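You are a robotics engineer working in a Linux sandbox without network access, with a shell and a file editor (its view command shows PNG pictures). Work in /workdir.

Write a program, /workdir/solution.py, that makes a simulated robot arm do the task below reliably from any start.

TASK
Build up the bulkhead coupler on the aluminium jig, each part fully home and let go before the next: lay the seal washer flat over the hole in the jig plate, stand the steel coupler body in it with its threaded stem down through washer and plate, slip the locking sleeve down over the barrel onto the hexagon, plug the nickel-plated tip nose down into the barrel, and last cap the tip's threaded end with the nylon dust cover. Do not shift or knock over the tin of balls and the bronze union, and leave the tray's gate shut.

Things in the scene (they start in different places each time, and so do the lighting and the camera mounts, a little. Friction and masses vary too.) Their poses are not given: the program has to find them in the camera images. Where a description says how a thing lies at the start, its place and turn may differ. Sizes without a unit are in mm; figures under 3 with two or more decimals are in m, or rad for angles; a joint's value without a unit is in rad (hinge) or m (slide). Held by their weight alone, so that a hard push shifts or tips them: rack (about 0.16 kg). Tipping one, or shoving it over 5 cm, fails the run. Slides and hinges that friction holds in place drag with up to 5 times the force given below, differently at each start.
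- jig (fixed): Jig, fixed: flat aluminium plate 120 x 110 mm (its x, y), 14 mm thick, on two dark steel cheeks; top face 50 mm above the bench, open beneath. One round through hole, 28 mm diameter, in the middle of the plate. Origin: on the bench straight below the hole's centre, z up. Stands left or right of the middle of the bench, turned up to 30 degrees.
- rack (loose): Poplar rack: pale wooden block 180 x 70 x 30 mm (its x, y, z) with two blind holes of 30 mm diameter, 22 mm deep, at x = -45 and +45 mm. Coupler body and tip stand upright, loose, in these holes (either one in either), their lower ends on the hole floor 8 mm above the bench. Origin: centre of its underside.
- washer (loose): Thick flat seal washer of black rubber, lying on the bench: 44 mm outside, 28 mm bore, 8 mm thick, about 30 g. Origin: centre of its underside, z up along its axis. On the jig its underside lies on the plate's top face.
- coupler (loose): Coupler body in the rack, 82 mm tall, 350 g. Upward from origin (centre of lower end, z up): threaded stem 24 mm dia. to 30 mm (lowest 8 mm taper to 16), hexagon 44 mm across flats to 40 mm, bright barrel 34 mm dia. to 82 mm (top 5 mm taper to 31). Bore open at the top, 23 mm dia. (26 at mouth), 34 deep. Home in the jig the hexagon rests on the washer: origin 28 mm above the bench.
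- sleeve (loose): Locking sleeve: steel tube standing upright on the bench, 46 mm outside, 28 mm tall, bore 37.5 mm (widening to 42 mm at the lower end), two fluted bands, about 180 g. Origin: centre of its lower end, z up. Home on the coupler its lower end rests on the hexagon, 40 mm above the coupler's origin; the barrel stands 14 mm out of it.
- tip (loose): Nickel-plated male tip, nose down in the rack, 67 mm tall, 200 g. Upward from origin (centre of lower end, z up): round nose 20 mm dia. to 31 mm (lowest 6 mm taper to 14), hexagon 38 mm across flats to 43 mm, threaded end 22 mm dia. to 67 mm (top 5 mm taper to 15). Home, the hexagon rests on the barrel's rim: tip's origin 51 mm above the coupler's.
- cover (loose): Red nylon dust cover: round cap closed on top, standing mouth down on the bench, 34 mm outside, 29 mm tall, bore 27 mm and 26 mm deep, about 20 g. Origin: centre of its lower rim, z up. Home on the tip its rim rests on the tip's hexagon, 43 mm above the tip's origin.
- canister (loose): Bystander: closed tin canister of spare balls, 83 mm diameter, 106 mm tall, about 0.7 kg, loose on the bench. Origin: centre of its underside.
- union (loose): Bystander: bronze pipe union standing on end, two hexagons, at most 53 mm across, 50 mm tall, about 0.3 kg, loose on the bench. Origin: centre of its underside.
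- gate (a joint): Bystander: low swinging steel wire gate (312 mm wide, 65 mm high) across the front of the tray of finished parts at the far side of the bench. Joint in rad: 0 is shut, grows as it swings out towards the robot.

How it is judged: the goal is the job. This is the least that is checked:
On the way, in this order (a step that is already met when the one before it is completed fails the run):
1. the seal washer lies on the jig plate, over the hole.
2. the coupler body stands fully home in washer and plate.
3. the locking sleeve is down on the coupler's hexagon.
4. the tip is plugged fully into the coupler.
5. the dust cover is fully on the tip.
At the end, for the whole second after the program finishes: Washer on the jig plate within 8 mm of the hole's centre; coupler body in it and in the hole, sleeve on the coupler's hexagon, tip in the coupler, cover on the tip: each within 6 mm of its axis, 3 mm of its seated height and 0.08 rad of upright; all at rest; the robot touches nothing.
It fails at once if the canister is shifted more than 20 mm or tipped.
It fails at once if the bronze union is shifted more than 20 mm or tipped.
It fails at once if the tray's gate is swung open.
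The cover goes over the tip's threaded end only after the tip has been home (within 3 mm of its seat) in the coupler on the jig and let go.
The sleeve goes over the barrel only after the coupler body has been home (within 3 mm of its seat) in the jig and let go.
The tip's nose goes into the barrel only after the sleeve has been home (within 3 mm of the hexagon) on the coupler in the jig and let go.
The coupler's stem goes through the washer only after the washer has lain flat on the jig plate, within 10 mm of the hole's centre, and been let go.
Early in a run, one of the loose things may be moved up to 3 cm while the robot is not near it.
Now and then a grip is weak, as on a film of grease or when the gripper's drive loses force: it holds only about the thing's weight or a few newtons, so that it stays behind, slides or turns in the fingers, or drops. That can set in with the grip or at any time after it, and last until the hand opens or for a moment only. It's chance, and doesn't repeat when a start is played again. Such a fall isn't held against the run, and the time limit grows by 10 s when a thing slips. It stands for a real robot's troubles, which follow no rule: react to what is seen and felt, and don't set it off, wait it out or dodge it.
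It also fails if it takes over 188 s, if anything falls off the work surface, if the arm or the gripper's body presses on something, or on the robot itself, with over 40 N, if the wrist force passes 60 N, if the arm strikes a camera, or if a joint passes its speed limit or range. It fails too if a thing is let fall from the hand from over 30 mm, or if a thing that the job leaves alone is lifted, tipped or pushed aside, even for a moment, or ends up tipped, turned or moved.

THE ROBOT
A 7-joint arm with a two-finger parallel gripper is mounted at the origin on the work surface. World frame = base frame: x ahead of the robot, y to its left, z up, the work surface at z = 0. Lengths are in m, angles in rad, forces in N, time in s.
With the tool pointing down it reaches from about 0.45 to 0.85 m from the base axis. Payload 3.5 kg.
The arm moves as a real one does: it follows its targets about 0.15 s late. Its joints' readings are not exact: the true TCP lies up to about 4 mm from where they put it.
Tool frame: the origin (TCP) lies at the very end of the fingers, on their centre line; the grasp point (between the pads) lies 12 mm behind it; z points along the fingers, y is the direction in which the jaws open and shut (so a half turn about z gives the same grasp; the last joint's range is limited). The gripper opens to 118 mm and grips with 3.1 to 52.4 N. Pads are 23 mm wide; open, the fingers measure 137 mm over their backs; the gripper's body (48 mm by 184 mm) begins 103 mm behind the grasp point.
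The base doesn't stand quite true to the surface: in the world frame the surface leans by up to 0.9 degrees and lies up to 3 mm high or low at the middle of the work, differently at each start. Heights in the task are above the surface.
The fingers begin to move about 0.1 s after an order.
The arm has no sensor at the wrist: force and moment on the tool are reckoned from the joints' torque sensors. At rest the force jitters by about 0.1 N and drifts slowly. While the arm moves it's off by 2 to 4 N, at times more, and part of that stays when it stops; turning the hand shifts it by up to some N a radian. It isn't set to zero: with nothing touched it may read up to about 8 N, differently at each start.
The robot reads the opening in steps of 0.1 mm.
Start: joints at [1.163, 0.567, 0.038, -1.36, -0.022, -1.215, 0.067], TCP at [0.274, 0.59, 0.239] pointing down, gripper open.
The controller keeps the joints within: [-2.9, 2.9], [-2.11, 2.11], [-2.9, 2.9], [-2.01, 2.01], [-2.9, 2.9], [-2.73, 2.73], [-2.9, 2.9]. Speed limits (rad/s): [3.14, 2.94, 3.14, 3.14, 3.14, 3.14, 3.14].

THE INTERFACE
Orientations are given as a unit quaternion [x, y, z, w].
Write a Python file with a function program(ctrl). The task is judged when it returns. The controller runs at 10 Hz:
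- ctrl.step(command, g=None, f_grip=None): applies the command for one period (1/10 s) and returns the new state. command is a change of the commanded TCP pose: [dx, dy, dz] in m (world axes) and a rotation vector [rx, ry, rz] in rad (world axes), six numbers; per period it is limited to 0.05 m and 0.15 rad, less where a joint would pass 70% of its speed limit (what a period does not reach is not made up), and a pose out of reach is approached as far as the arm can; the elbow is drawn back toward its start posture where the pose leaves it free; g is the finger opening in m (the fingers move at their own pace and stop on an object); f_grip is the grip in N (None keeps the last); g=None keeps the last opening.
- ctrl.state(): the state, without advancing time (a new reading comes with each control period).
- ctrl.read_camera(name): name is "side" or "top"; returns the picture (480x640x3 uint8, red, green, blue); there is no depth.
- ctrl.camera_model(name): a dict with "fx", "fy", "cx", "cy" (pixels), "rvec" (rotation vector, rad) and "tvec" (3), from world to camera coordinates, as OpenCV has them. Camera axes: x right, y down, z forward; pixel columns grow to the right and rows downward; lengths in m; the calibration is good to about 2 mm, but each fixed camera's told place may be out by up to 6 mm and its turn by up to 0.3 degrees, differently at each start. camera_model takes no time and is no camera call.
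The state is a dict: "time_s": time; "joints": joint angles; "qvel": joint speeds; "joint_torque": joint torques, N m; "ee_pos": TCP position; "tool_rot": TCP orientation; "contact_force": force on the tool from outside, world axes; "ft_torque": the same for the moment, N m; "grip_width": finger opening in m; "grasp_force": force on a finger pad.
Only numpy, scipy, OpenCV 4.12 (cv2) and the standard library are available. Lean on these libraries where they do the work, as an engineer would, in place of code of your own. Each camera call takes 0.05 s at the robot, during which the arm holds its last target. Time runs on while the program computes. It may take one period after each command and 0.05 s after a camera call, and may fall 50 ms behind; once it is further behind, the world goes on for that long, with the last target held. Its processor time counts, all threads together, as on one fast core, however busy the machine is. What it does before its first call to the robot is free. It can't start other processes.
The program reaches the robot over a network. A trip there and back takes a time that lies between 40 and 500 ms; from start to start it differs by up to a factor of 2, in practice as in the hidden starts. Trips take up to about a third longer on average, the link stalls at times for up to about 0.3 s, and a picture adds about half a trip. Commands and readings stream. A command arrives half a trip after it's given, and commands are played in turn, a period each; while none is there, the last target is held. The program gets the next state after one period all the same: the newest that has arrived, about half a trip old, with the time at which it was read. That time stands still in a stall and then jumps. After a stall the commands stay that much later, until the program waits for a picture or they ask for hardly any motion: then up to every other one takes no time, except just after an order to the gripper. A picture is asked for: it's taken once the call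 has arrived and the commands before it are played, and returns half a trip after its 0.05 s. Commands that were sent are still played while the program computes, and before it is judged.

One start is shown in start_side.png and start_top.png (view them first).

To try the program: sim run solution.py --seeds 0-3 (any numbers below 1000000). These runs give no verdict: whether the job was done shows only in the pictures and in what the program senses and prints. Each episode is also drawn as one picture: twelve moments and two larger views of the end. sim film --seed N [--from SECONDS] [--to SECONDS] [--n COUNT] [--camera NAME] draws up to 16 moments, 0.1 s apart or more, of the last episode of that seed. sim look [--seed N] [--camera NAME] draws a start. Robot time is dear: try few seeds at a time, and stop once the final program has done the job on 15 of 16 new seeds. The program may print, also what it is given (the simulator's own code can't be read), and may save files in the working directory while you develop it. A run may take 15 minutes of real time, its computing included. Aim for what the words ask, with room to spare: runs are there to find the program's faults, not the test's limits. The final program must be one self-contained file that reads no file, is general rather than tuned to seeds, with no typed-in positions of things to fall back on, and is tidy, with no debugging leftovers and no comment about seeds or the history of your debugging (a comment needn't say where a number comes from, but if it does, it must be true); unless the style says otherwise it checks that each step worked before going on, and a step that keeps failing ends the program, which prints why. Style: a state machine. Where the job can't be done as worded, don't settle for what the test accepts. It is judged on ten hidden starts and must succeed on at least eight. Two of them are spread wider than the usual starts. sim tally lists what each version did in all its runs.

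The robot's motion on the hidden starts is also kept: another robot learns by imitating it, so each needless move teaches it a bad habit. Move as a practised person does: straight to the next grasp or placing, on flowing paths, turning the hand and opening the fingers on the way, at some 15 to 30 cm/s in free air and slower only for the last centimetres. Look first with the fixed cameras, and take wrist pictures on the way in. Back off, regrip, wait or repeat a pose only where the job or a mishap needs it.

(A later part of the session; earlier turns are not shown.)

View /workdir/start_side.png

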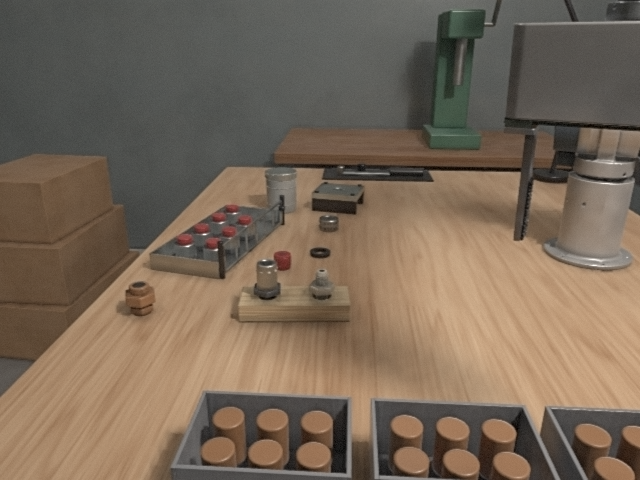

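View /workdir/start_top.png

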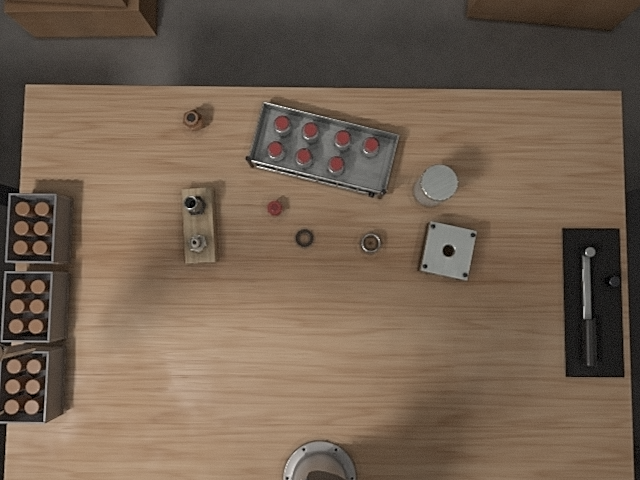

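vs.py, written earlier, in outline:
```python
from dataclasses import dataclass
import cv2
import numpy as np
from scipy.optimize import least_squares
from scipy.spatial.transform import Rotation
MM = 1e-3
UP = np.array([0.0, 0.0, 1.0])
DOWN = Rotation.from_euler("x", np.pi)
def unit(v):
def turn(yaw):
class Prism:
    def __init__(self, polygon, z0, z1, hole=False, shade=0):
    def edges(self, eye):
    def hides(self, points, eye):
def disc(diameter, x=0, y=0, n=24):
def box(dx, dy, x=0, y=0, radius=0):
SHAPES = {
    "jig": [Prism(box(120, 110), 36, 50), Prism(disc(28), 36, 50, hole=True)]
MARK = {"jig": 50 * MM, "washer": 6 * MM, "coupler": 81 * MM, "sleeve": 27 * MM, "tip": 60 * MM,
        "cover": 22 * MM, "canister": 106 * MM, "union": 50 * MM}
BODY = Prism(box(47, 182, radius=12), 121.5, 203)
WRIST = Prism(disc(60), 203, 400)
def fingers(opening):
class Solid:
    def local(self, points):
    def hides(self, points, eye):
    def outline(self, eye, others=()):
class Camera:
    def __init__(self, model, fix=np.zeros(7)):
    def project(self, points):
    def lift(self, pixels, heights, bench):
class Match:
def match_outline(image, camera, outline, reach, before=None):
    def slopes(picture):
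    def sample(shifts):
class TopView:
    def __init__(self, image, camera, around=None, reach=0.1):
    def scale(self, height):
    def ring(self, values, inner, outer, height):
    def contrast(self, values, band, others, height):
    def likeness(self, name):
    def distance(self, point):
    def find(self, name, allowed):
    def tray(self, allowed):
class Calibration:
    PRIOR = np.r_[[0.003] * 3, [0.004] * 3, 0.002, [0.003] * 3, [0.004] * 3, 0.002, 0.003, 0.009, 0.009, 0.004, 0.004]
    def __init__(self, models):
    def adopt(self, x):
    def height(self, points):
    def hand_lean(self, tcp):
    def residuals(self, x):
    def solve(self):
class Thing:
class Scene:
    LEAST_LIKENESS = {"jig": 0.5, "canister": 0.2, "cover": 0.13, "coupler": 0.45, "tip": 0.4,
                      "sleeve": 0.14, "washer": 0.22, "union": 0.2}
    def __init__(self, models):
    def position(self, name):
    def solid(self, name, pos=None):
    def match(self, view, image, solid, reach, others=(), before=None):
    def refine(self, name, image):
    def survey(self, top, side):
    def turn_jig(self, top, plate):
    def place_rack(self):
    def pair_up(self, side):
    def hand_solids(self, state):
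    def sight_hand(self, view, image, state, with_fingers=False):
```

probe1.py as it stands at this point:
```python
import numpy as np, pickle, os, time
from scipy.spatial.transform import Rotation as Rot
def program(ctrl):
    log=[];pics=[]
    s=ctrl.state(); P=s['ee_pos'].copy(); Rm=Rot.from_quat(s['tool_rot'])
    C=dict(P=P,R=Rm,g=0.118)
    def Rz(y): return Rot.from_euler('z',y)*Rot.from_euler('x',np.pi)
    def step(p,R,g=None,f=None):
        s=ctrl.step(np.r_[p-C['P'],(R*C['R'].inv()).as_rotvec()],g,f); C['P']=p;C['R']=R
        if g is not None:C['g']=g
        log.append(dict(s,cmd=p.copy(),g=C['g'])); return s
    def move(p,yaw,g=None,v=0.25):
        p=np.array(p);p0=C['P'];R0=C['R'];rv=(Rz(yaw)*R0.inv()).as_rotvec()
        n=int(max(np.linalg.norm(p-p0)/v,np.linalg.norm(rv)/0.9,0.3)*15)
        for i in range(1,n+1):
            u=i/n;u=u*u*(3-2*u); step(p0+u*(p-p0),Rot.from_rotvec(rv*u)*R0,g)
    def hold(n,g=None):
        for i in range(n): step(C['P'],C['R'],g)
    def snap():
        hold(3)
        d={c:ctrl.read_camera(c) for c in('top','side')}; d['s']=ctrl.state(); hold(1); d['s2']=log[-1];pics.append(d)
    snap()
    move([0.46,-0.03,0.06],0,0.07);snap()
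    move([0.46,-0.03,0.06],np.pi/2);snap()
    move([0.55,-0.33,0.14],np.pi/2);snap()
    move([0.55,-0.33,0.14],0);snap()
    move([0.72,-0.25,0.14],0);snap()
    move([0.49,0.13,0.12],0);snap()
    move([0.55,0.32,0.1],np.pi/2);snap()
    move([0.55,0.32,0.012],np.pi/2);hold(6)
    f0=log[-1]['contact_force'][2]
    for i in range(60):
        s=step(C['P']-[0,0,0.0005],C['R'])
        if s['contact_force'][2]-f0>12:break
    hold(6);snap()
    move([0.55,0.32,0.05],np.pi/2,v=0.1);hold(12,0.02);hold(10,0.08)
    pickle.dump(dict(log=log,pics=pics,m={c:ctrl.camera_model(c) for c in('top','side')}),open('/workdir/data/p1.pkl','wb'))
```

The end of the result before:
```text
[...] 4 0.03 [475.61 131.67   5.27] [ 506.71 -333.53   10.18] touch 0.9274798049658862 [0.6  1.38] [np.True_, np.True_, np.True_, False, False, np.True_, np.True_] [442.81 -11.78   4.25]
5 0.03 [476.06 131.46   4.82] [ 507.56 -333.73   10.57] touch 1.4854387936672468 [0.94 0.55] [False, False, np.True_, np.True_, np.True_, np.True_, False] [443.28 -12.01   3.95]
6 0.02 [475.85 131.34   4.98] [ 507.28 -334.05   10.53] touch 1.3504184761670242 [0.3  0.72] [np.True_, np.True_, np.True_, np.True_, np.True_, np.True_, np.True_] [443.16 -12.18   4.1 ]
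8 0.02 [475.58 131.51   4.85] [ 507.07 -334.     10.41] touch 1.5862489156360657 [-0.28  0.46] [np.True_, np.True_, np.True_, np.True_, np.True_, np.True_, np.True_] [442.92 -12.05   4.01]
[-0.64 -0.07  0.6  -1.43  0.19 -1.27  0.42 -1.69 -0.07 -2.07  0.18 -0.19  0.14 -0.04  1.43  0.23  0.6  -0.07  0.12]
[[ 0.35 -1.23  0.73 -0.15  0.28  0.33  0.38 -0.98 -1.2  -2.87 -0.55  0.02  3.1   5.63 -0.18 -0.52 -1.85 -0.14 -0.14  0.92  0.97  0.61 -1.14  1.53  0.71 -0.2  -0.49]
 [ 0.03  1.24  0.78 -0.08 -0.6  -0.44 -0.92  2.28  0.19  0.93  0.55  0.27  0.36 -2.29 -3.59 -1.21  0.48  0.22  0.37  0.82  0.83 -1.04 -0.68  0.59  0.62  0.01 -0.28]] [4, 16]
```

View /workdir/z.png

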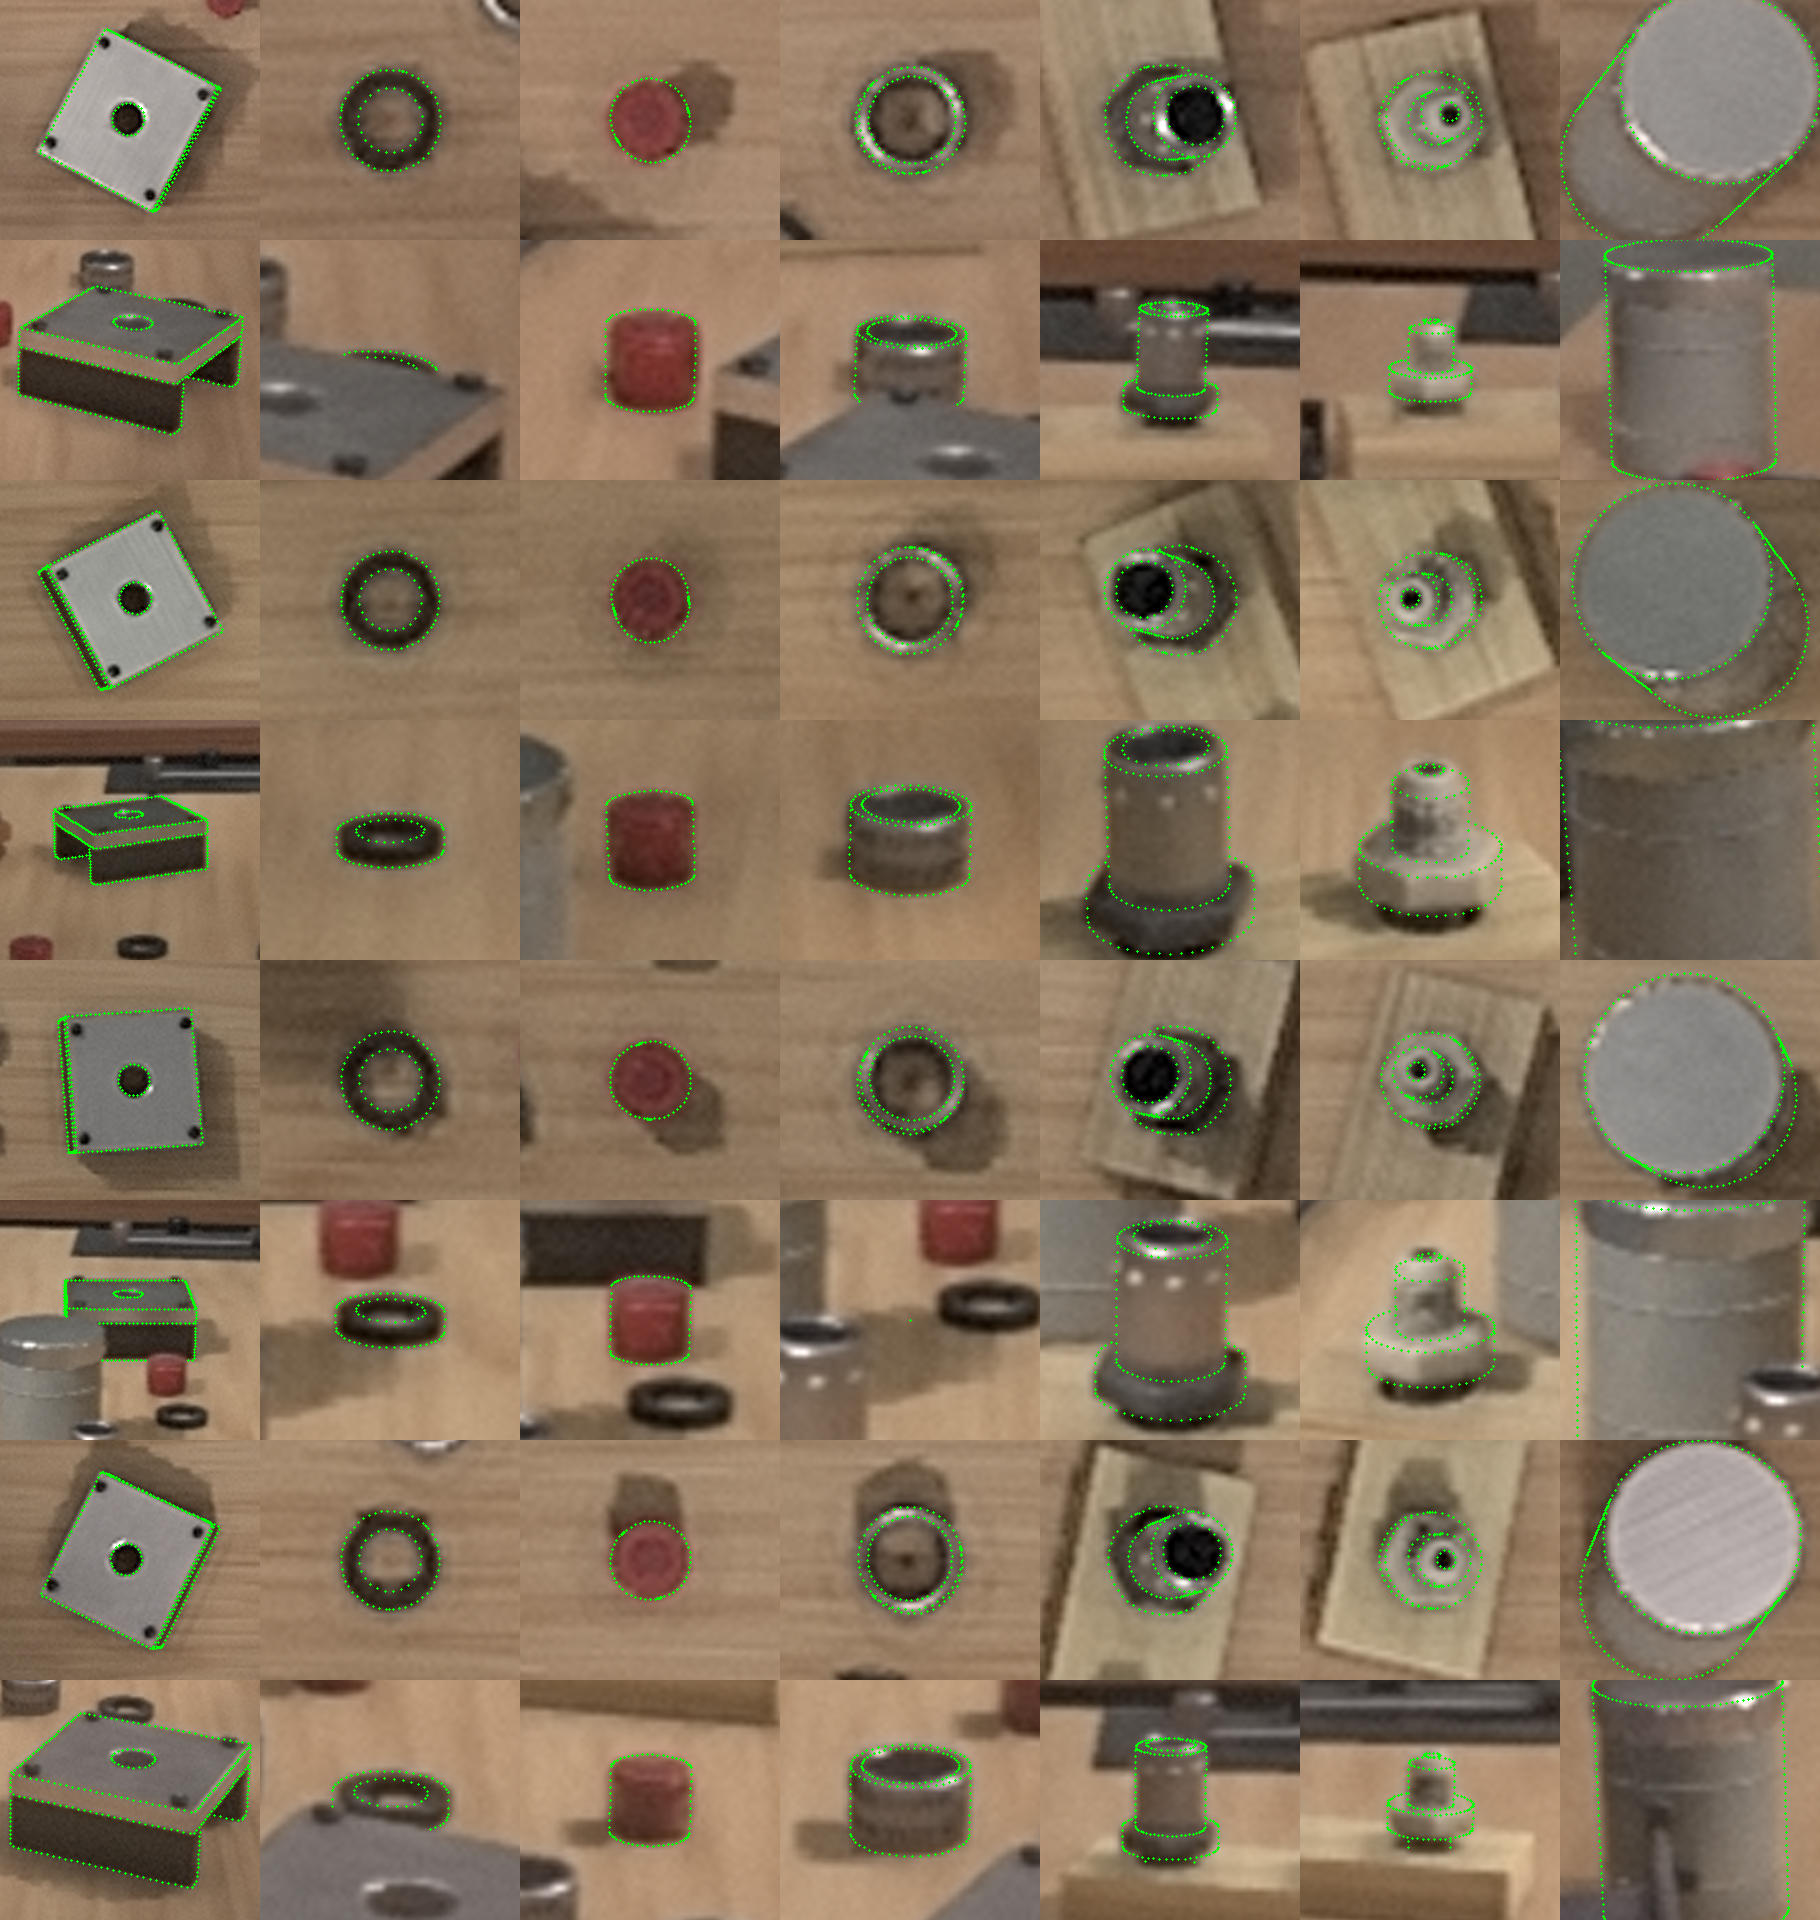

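```bash
cd /workdir; cat > t7.py <<'E'
from vs import *
import pickle,glob
acc=0
for f in sorted(glob.glob('data/p0*')):
    d=pickle.load(open(f,'rb'));S=Scene({c:d[c+'_m'] for c in('top','side')});S.survey(d['top'],d['side'])
    s=S.solid('jig');X,Y=np.meshgrid(np.arange(-70,70,.25),np.arange(-70,70,.25))
    P=np.stack([X*MM,Y*MM,0*X+0.053],-1)@s.rot.T+s.pos
    acc=acc+cv2.remap(d['top'],S.cal.cameras['top'].project(P).astype(np.float32),None,cv2.INTER_CUBIC).mean(2)/12
for sx in(-1,1):
  for sy in(-1,1):
    m=(abs(X-sx*50)<7)&(abs(Y-sy*46)<7);w=(np.percentile(acc[m],60)-acc).clip(0)*m;print((w*X).sum()/w.sum(),(w*Y).sum()/w.sum(),2*np.sqrt((w>w.max()/2).sum()/16/np.pi))
E
python3 t7.py
```

```text
-48.034684454723454 -47.53027600102158 9.474354220939228
-48.03046874209822 47.94883725443833 9.51625780542375
48.02592044106522 -47.6427506380198 9.300575873054589
48.125350183298515 47.949257866887116 9.300575873054589
```

```bash
cd /workdir; cat > t8.py <<'E'
import pickle,numpy as np
from scipy.spatial.transform import Rotation as R
from scipy.optimize import least_squares
np.set_printoptions(precision=4,suppress=True,linewidth=200)
L=pickle.load(open('data/p1.pkl','rb'))['log']
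Q=np.array([l['joints'] for l in L]);P=np.array([l['ee_pos'] for l in L]);O=R.from_quat([l['tool_rot'] for l in L])
import itertools
def fk(Q,x,sg):
    r=R.identity(len(Q));p=np.zeros((len(Q),3))
    for i in range(7):
        r=r*R.from_rotvec(np.outer(Q[:,i]*sg[i],[0,0,1] if i%2==0 else [0,1,0]));p=p+r.apply(x[i])
    return p,r
best=[]
for sg in itertools.product((1,-1),repeat=6):
    sg=(1,)+sg;r=fk(Q,np.zeros((7,3)),sg)[1];e=r.inv()*O;best.append(((e*e[0].inv()).magnitude().max(),sg,e[0].as_rotvec()))
b=min(best,key=lambda t:t[0]);print(b);sg=b[1]
def mk(v):
    x=np.zeros((7,3));x[0,2]=v[0];x[2]=[v[1],0,v[2]];x[4]=[v[3],0,v[4]];x[6,2]=v[5];x[3,0]=v[6];x[5,0]=v[7];x[3,1]=v[8];return x
s=least_squares(lambda v:(fk(Q,mk(v),sg)[0]-P).ravel(),np.zeros(9));print(s.x,abs(s.fun).max())
for i in range(48,90,3):print(Q[i],P[i],O[i].apply([0,0,1]))
E
python3 t8.py; cat > t9.py <<'E'
from vs import *
import pickle,glob
for f in sorted(glob.glob('data/p0*')):
    d=pickle.load(open(f,'rb'));S=Scene({c:d[c+'_m'] for c in('top','side')});S.survey(d['top'],d['side'])
    print({n:round(float(np.hypot(*S.position(n)[:2])),3) for n in S.things})
E
python3 t9.py
```

```text
(np.float64(7.625519298902746e-16), (1, 1, 1, -1, 1, -1, 1), array([-0.    ,  0.    , -3.1416]))
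[ 0.7886 -0.0308  0.5775 -0.062   0.411   0.8899  0.0776  0.0259 -0.0326] 0.027075954871470298
[ 0.3403  0.6476 -0.4826 -1.9488  0.4761 -0.6571 -0.4432] [ 0.4602 -0.0295  0.0607] [ 0.0014 -0.0001 -1.    ]
[ 0.3368  0.6476 -0.4782 -1.9488  0.4761 -0.6554 -0.4582] [ 0.4608 -0.0292  0.0601] [ 0.002   0.0017 -1.    ]
[ 0.3221  0.6402 -0.4541 -1.9488  0.4489 -0.6478 -0.5382] [ 0.4639 -0.0295  0.0602] [ 0.0043 -0.0004 -1.    ]
[ 0.2951  0.6234 -0.4117 -1.9587  0.4054 -0.6351 -0.685 ] [ 0.464  -0.0295  0.0604] [ 0.0047  0.0001 -1.    ]
[ 0.2634  0.6056 -0.3632 -1.9705  0.3559 -0.6222 -0.8737] [ 0.464  -0.0295  0.0604] [ 0.0047  0.0007 -1.    ]
[ 0.2338  0.5905 -0.3192 -1.9813  0.3116 -0.6119 -1.0994] [ 0.4641 -0.0294  0.0604] [ 0.0046  0.0013 -1.    ]
[ 0.2143  0.5814 -0.2907 -1.9883  0.2831 -0.606  -1.3442] [ 0.4641 -0.0294  0.0604] [ 0.0043  0.0016 -1.    ]
[ 0.2046  0.5771 -0.2766 -1.9917  0.2691 -0.6035 -1.5625] [ 0.4641 -0.0294  0.0604] [ 0.004   0.0018 -1.    ]
[ 0.2     0.5751 -0.27   -1.9932  0.2624 -0.6024 -1.7229] [ 0.4641 -0.0294  0.0604] [ 0.0038  0.0018 -1.    ]
[ 0.1983  0.5731 -0.2676 -1.9967  0.2588 -0.6021 -1.8028] [ 0.4623 -0.0296  0.0604] [ 0.0018  0.0015 -1.    ]
[ 0.1983  0.5707 -0.2676 -2.0005  0.2574 -0.6021 -1.8127] [ 0.4603 -0.0298  0.0607] [ 0.0002  0.0014 -1.    ]
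[ 0.1915  0.5704 -0.2675 -2.0005  0.2557 -0.6021 -1.819 ] [ 0.4601 -0.0333  0.0609] [ 0.0003  0.0005 -1.    ]
[ 0.1302  0.5697 -0.2656 -1.9663  0.2431 -0.6368 -1.8641] [ 0.4688 -0.0606  0.0686] [-0.0007  0.0016 -1.    ]
[ 0.0118  0.5702 -0.2607 -1.8871  0.2204 -0.7059 -1.9482] [ 0.4876 -0.117   0.0868] [ 0.0064  0.0015 -1.    ]
{'jig': 0.494, 'canister': 0.878, 'cover': 0.587, 'coupler': 0.609, 'tip': 0.677, 'sleeve': 0.501, 'washer': 0.434, 'union': 0.731}
{'jig': 0.626, 'canister': 0.703, 'cover': 0.625, 'coupler': 0.675, 'tip': 0.588, 'sleeve': 0.422, 'washer': 0.537, 'union': 0.761}
{'jig': 0.569, 'canister': 0.579, 'cover': 0.489, 'coupler': 0.588, 'tip': 0.659, 'sleeve': 0.576, 'washer': 0.468, 'union': 0.719}
{'jig': 0.527, 'canister': 0.732, 'cover': 0.494, 'coupler': 0.621, 'tip': 0.536, 'sleeve': 0.54, 'washer': 0.469, 'union': 0.712}
{'jig': 0.482, 'canister': 0.722, 'cover': 0.479, 'coupler': 0.592, 'tip': 0.501, 'sleeve': 0.45, 'washer': 0.637, 'union': 0.828}
{'jig': 0.622, 'canister': 0.679, 'cover': 0.647, 'coupler': 0.469, 'tip': 0.545, 'sleeve': 0.438, 'washer': 0.621, 'union': 0.833}
{'jig': 0.646, 'canister': 0.821, 'cover': 0.485, 'coupler': 0.548, 'tip': 0.457, 'sleeve': 0.653, 'washer': 0.536, 'union': 0.713}
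{'jig': 0.66, 'canister': 0.817, 'cover': 0.56, 'coupler': 0.671, 'tip': 0.583, 'sleeve': 0.527, 'washer': 0.487, 'union': 0.772}
{'jig': 0.458, 'canister': 0.712, 'cover': 0.476, 'coupler': 0.467, 'tip': 0.557, 'sleeve': 0.623, 'washer': 0.571, 'union': 0.725}
{'jig': 0.482, 'canister': 0.757, 'cover': 0.674, 'coupler': 0.52, 'tip': 0.609, 'sleeve': 0.481, 'washer': 0.556, 'union': 0.738}
{'jig': 0.643, 'canister': 0.787, 'cover': 0.565, 'coupler': 0.676, 'tip': 0.631, 'sleeve': 0.651, 'washer': 0.574, 'union': 0.8}
{'jig': 0.605, 'canister': 0.768, 'cover': 0.505, 'coupler': 0.621, 'tip': 0.531, 'sleeve': 0.466, 'washer': 0.699, 'union': 0.696}
```

```bash
cd /workdir; cat >> t8.py <<'E'
print()
A=np.stack([fk(Q,np.eye(21)[k].reshape(7,3),sg)[0].ravel() for k in range(21)],1)
A=np.c_[A,np.tile(np.eye(3),(len(Q),1))]
x=np.linalg.lstsq(A,P.ravel(),rcond=1e-7)[0];print(x.reshape(8,3),abs(A@x-P.ravel()).max())
X=x[:21].reshape(7,3);b0=x[21:]
from scipy.optimize import minimize
for z in (0.003,0.03,0.06,0.1,0.15,0.2):
  for tilt in (0,0.05,0.1):
    def f(v):
        q=np.array([[0,v[0],0,-2.01,0,v[1],0]]);p,r=fk(q,X,sg);p=p[0]+b0;return [p[2]-z,r.apply([0,0,1])[0][0]+tilt],p
    s=least_squares(lambda v:f(v)[0],[.6,-.6]);print(z,tilt,s.x,f(s.x)[1])
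E
python3 t8.py | tail -28
```

```text
[ 0.0118  0.5702 -0.2607 -1.8871  0.2204 -0.7059 -1.9482] [ 0.4876 -0.117   0.0868] [ 0.0064  0.0015 -1.    ]

[[-0.      0.0413  0.1415]
 [ 0.      0.0413  0.2572]
 [-0.     -0.0346  0.2572]
 [ 0.     -0.0346  0.1973]
 [-0.     -0.0229  0.1973]
 [ 0.     -0.0229  0.1699]
 [ 0.      0.      0.1699]
 [ 0.      0.      0.1415]] 8.881784197001252e-16
0.003 0 [ 0.6501 -0.4814] [ 0.494  -0.0324  0.003 ]
0.003 0.05 [ 0.651  -0.5306] [ 0.4771 -0.0324  0.003 ]
0.003 0.1 [ 0.6536 -0.5782] [ 0.4603 -0.0324  0.003 ]
0.03 0 [ 0.5953 -0.5363] [ 0.49   -0.0324  0.03  ]
0.03 0.05 [ 0.5962 -0.5855] [ 0.4731 -0.0324  0.03  ]
0.03 0.1 [ 0.5988 -0.633 ] [ 0.4563 -0.0324  0.03  ]
0.06 0 [ 0.5337 -0.5979] [ 0.4838 -0.0324  0.06  ]
0.06 0.05 [ 0.5346 -0.647 ] [ 0.4669 -0.0324  0.06  ]
0.06 0.1 [ 0.5372 -0.6946] [ 0.4502 -0.0324  0.06  ]
0.1 0 [ 0.4501 -0.6815] [ 0.4723 -0.0324  0.1   ]
0.1 0.05 [ 0.451  -0.7307] [ 0.4555 -0.0324  0.1   ]
0.1 0.1 [ 0.4537 -0.7781] [ 0.4389 -0.0324  0.1   ]
0.15 0 [ 0.3421 -0.7895] [ 0.4527 -0.0324  0.15  ]
0.15 0.05 [ 0.343  -0.8386] [ 0.4359 -0.0324  0.15  ]
0.15 0.1 [ 0.3458 -0.8859] [ 0.4195 -0.0324  0.15  ]
0.2 0 [ 0.2284 -0.9032] [ 0.4263 -0.0324  0.2   ]
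0.2 0.05 [ 0.2294 -0.9522] [ 0.4096 -0.0324  0.2   ]
0.2 0.1 [ 0.2324 -0.9994] [ 0.3934 -0.0324  0.2   ]
```

```bash
cd /workdir; python3 - <<'E'
s=open('probe1.py').read()
a=s.index("    snap()\n    move([0.46,-0.03,0.06],0")
s=s[:a]+'''    hold(6);C['P']=log[-1]['ee_pos'].copy()
    move([0.45,0.12,0.14],np.pi/2,0.07,v=.35);hold(3)
    move([0.41,0.0,0.08],np.pi/2);move([0.41,0.0,0.02],np.pi/2,v=.1);hold(8)
    move([0.41,0.0,0.12],np.pi/2);move([0.5,-0.28,0.16],np.pi/2,v=.35);hold(8)
    move([0.41,-0.03,0.09],np.pi/2,v=.35);move([0.41,-0.03,0.02],np.pi/2,v=.1);hold(8)
    pickle.dump(dict(log=log),open('/workdir/data/p2.pkl','wb'))
'''
open('probe2.py','w').write(s)
E
sim run probe2.py --seeds 6; python3 -c "
import pickle,numpy as np
from scipy.spatial.transform import Rotation as R
np.set_printoptions(precision=3,suppress=True,linewidth=200)
d=pickle.load(open('data/p2.pkl','rb'))
for i,l in enumerate(d['log']):
  if i>22 and i%2==0: print(i,round(l['time_s'],2),l['cmd'],((l['ee_pos']-l['cmd'])*1000).round(1),l['contact_force'].round(1),l['joints'].round(2),R.from_quat(l['tool_rot']).apply([0,0,1])[:2])
"
```

```text
seed 6: ran (12.27 s)
  peaks (forces smoothed over 0.04 s; joint_speed as a share of its limit): {'wrist_N': 1.37, 'joint_speed': 0.56}
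seed 6 drawn, picture: /workdir/pics/film_14_6.png
1 run
24 2.42 [0.446 0.132 0.142] [-35.9  99.9  22.2] [-3.3  4.4  0.1] [ 0.64  0.36 -0.07 -1.94  0.04 -0.84 -0.92] [0.002 0.002]
26 2.64 [0.45 0.12 0.14] [-19.   56.4  15.7] [-2.4  5.   0.5] [ 0.53  0.37 -0.1  -1.96  0.05 -0.81 -1.11] [0.007 0.005]
28 2.85 [0.45 0.12 0.14] [-5.3 18.9  7.6] [-3.   3.6  0. ] [ 0.45  0.38 -0.1  -1.97  0.06 -0.79 -1.24] [0.006 0.004]
30 3.02 [0.448 0.115 0.137] [1.7 8.9 6.7] [-2.6  4.3  0.7] [ 0.42  0.39 -0.1  -1.97  0.06 -0.78 -1.29] [0.005 0.003]
32 3.23 [0.437 0.082 0.121] [13.  38.8 20.5] [-2.1  4.8  1.2] [ 0.41  0.39 -0.11 -1.97  0.06 -0.78 -1.3 ] [0.002 0.002]
34 3.44 [0.423 0.038 0.099] [23.2 67.7 34.8] [-2.4  5.3  0.7] [ 0.41  0.4  -0.15 -1.99  0.09 -0.76 -1.36] [0.001 0.004]
36 3.64 [0.412 0.005 0.083] [20.9 62.4 32.2] [-3.5  4.2 -0.2] [ 0.49  0.47 -0.35 -2.    0.25 -0.72 -1.59] [-0.003  0.009]
38 3.85 [0.41  0.    0.078] [ 9.5 23.1 14.8] [-3.4  4.  -1.5] [ 0.57  0.59 -0.62 -2.    0.53 -0.71 -1.95] [-0.001  0.003]
40 4.05 [0.41  0.    0.064] [ 3.2 -1.9 16.9] [-3.2  4.7  0.1] [ 0.6   0.68 -0.76 -2.    0.69 -0.73 -2.16] [ 0.003 -0.006]
42 4.25 [0.41  0.    0.045] [ 3.3 -3.6 29.9] [-2.8  4.4  0.9] [ 0.6   0.71 -0.79 -2.    0.76 -0.74 -2.23] [ 0.008 -0.003]
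44 4.44 [0.41  0.    0.028] [ 3.1 -3.8 32.5] [-3.5  3.5  0.7] [ 0.61  0.77 -0.83 -2.    0.86 -0.75 -2.32] [ 0.008 -0.002]
46 4.65 [0.41 0.   0.02] [ 2.5 -4.3 19.9] [-3.9  3.4  0.9] [ 0.62  0.85 -0.88 -2.    0.98 -0.77 -2.42] [ 0.006 -0.004]
48 4.84 [0.41 0.   0.02] [ 2.2 -4.8  5.6] [-3.8  3.8  0.1] [ 0.62  0.91 -0.91 -2.    1.05 -0.79 -2.49] [ 0.004 -0.006]
50 5.05 [0.41 0.   0.02] [ 1.5 -2.1  1.2] [-4.6  3.7  0.4] [ 0.63  0.93 -0.91 -2.    1.08 -0.8  -2.52] [ 0.003 -0.002]
52 5.24 [0.41 0.   0.02] [ 1.5 -0.2  1.3] [-4.6  3.   0.2] [ 0.63  0.93 -0.91 -2.    1.08 -0.8  -2.52] [0.003 0.001]
54 5.44 [0.41 0.   0.02] [1.2 0.3 1.2] [-4.6  3.7  0.5] [ 0.63  0.93 -0.92 -2.    1.08 -0.8  -2.52] [0.002 0.001]
56 5.64 [0.41  0.    0.055] [  1.    0.3 -34.4] [-4.7  3.4  0.5] [ 0.63  0.93 -0.92 -2.    1.08 -0.8  -2.52] [0.001 0.001]
58 5.84 [0.41 0.   0.11] [ -2.8   0.2 -83.2] [-3.6  3.8 -1.5] [ 0.64  0.93 -0.93 -2.    1.07 -0.82 -2.5 ] [-0.007  0.001]
60 6.04 [ 0.412 -0.006  0.121] [ -9.2   4.9 -50.7] [-3.3  5.2 -0.5] [ 0.69  0.88 -1.02 -1.98  0.99 -0.9  -2.43] [-0.012  0.001]
62 6.24 [ 0.424 -0.044  0.126] [-19.6  43.1 -15.1] [-3.3  5.7  1.6] [ 0.74  0.83 -1.09 -1.95  0.92 -0.97 -2.37] [-0.006  0.002]
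64 6.44 [ 0.444 -0.105  0.135] [-30.8  91.3 -13.5] [-4.7  5.3  0.4] [ 0.71  0.82 -1.1  -1.92  0.89 -0.99 -2.39] [-0.003  0.   ]
66 6.63 [ 0.466 -0.175  0.145] [-38.9 115.9 -15.5] [-4.6  4.6 -0.8] [ 0.59  0.82 -1.08 -1.87  0.86 -1.01 -2.44] [-0.002 -0.002]
68 6.84 [ 0.486 -0.236  0.154] [-36.7 111.4 -13.9] [-2.7  4.6 -0.3] [ 0.42  0.82 -1.05 -1.78  0.82 -1.04 -2.51] [-0.    -0.001]
70 7.03 [ 0.498 -0.274  0.159] [-29.   84.6 -11.2] [-5.   4.9  0.9] [ 0.25  0.82 -0.98 -1.68  0.76 -1.07 -2.55] [-0.003 -0.002]
72 7.24 [ 0.5  -0.28  0.16] [-13.2  31.8  -4.8] [-3.7  4.   0.7] [ 0.09  0.82 -0.9  -1.58  0.69 -1.1  -2.55] [-0.005 -0.002]
74 7.43 [ 0.5  -0.28  0.16] [-5.4  4.  -1.3] [-3.   4.   0.8] [ 0.01  0.81 -0.84 -1.52  0.64 -1.11 -2.53] [-0.007 -0.001]
76 7.65 [ 0.5  -0.28  0.16] [-1.3  2.   0.6] [-3.3  4.1  0.8] [-0.02  0.78 -0.78 -1.52  0.59 -1.09 -2.5 ] [-0.004  0.004]
78 7.83 [ 0.5  -0.28  0.16] [2.9 0.2 2.6] [-2.7  4.6  0.9] [-0.03  0.76 -0.74 -1.52  0.55 -1.08 -2.47] [ 0.003 -0.   ]
80 8.04 [ 0.498 -0.274  0.158] [ 3.3 -5.7  3.1] [-3.2  4.6  1.1] [-0.05  0.73 -0.69 -1.53  0.51 -1.06 -2.44] [0.001 0.001]
82 8.24 [ 0.484 -0.234  0.147] [ 16.7 -45.2  13.6] [-2.9  4.1  1.2] [-0.07  0.72 -0.65 -1.54  0.48 -1.05 -2.41] [0.001 0.001]
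84 8.45 [ 0.461 -0.172  0.13 ] [ 30.6 -93.   25.4] [-3.5  3.2  1.1] [-0.06  0.69 -0.61 -1.6   0.45 -1.01 -2.37] [0. 0.]
86 8.64 [ 0.437 -0.105  0.111] [  39.1 -114.5   31.7] [-3.3  4.1  0.8] [ 0.01  0.64 -0.59 -1.71  0.43 -0.93 -2.31] [0.001 0.001]
88 8.84 [ 0.418 -0.052  0.096] [  35.8 -104.1   29.4] [-4.   2.7  1.5] [ 0.14  0.6  -0.59 -1.84  0.43 -0.84 -2.23] [-0.001 -0.001]
90 9.05 [ 0.41 -0.03  0.09] [ 21.4 -55.3  15.9] [-3.2  4.7  0.2] [ 0.3   0.58 -0.59 -1.95  0.47 -0.75 -2.15] [-0.002  0.005]
92 9.23 [ 0.41  -0.03   0.083] [  7.  -13.5  14.2] [-3.9  2.9  0.7] [ 0.44  0.6  -0.67 -2.    0.57 -0.73 -2.16] [0.003 0.01 ]
94 9.44 [ 0.41  -0.03   0.065] [ 2.5 -1.  24.8] [-2.4  1.9  0.3] [ 0.51  0.65 -0.74 -2.    0.65 -0.74 -2.21] [0.005 0.002]
96 9.65 [ 0.41  -0.03   0.045] [ 1.9 -0.1 34.1] [-2.4  3.2  1.2] [ 0.53  0.69 -0.77 -2.    0.73 -0.74 -2.28] [0.005 0.003]
98 9.81 [ 0.41  -0.03   0.027] [ 1.5 -0.1 36.8] [-3.3  3.9  1.1] [ 0.53  0.75 -0.81 -2.    0.82 -0.75 -2.36] [0.004 0.003]
100 10.04 [ 0.41 -0.03  0.02] [ 1.2 -0.5 20.4] [-3.5  6.2  0.7] [ 0.54  0.84 -0.86 -2.    0.95 -0.76 -2.48] [0.002 0.002]
102 10.23 [ 0.41 -0.03  0.02] [ 0.9 -0.9  5.9] [-3.4  4.5  1.3] [ 0.55  0.89 -0.88 -2.    1.03 -0.78 -2.55] [0.001 0.001]
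104 10.44 [ 0.41 -0.03  0.02] [ 0.8 -0.4  1.3] [-4.1  3.9  1.5] [ 0.55  0.91 -0.9  -2.    1.06 -0.79 -2.57] [0.001 0.001]
106 10.63 [ 0.41 -0.03  0.02] [0.9 0.3 1.2] [-4.2  4.2  1.7] [ 0.55  0.92 -0.9  -2.    1.07 -0.79 -2.58] [0.002 0.002]
108 10.84 [ 0.41 -0.03  0.02] [0.7 0.3 0.9] [-4.2  4.2  1.7] [ 0.55  0.92 -0.9  -2.    1.07 -0.79 -2.58] [0.001 0.001]
```

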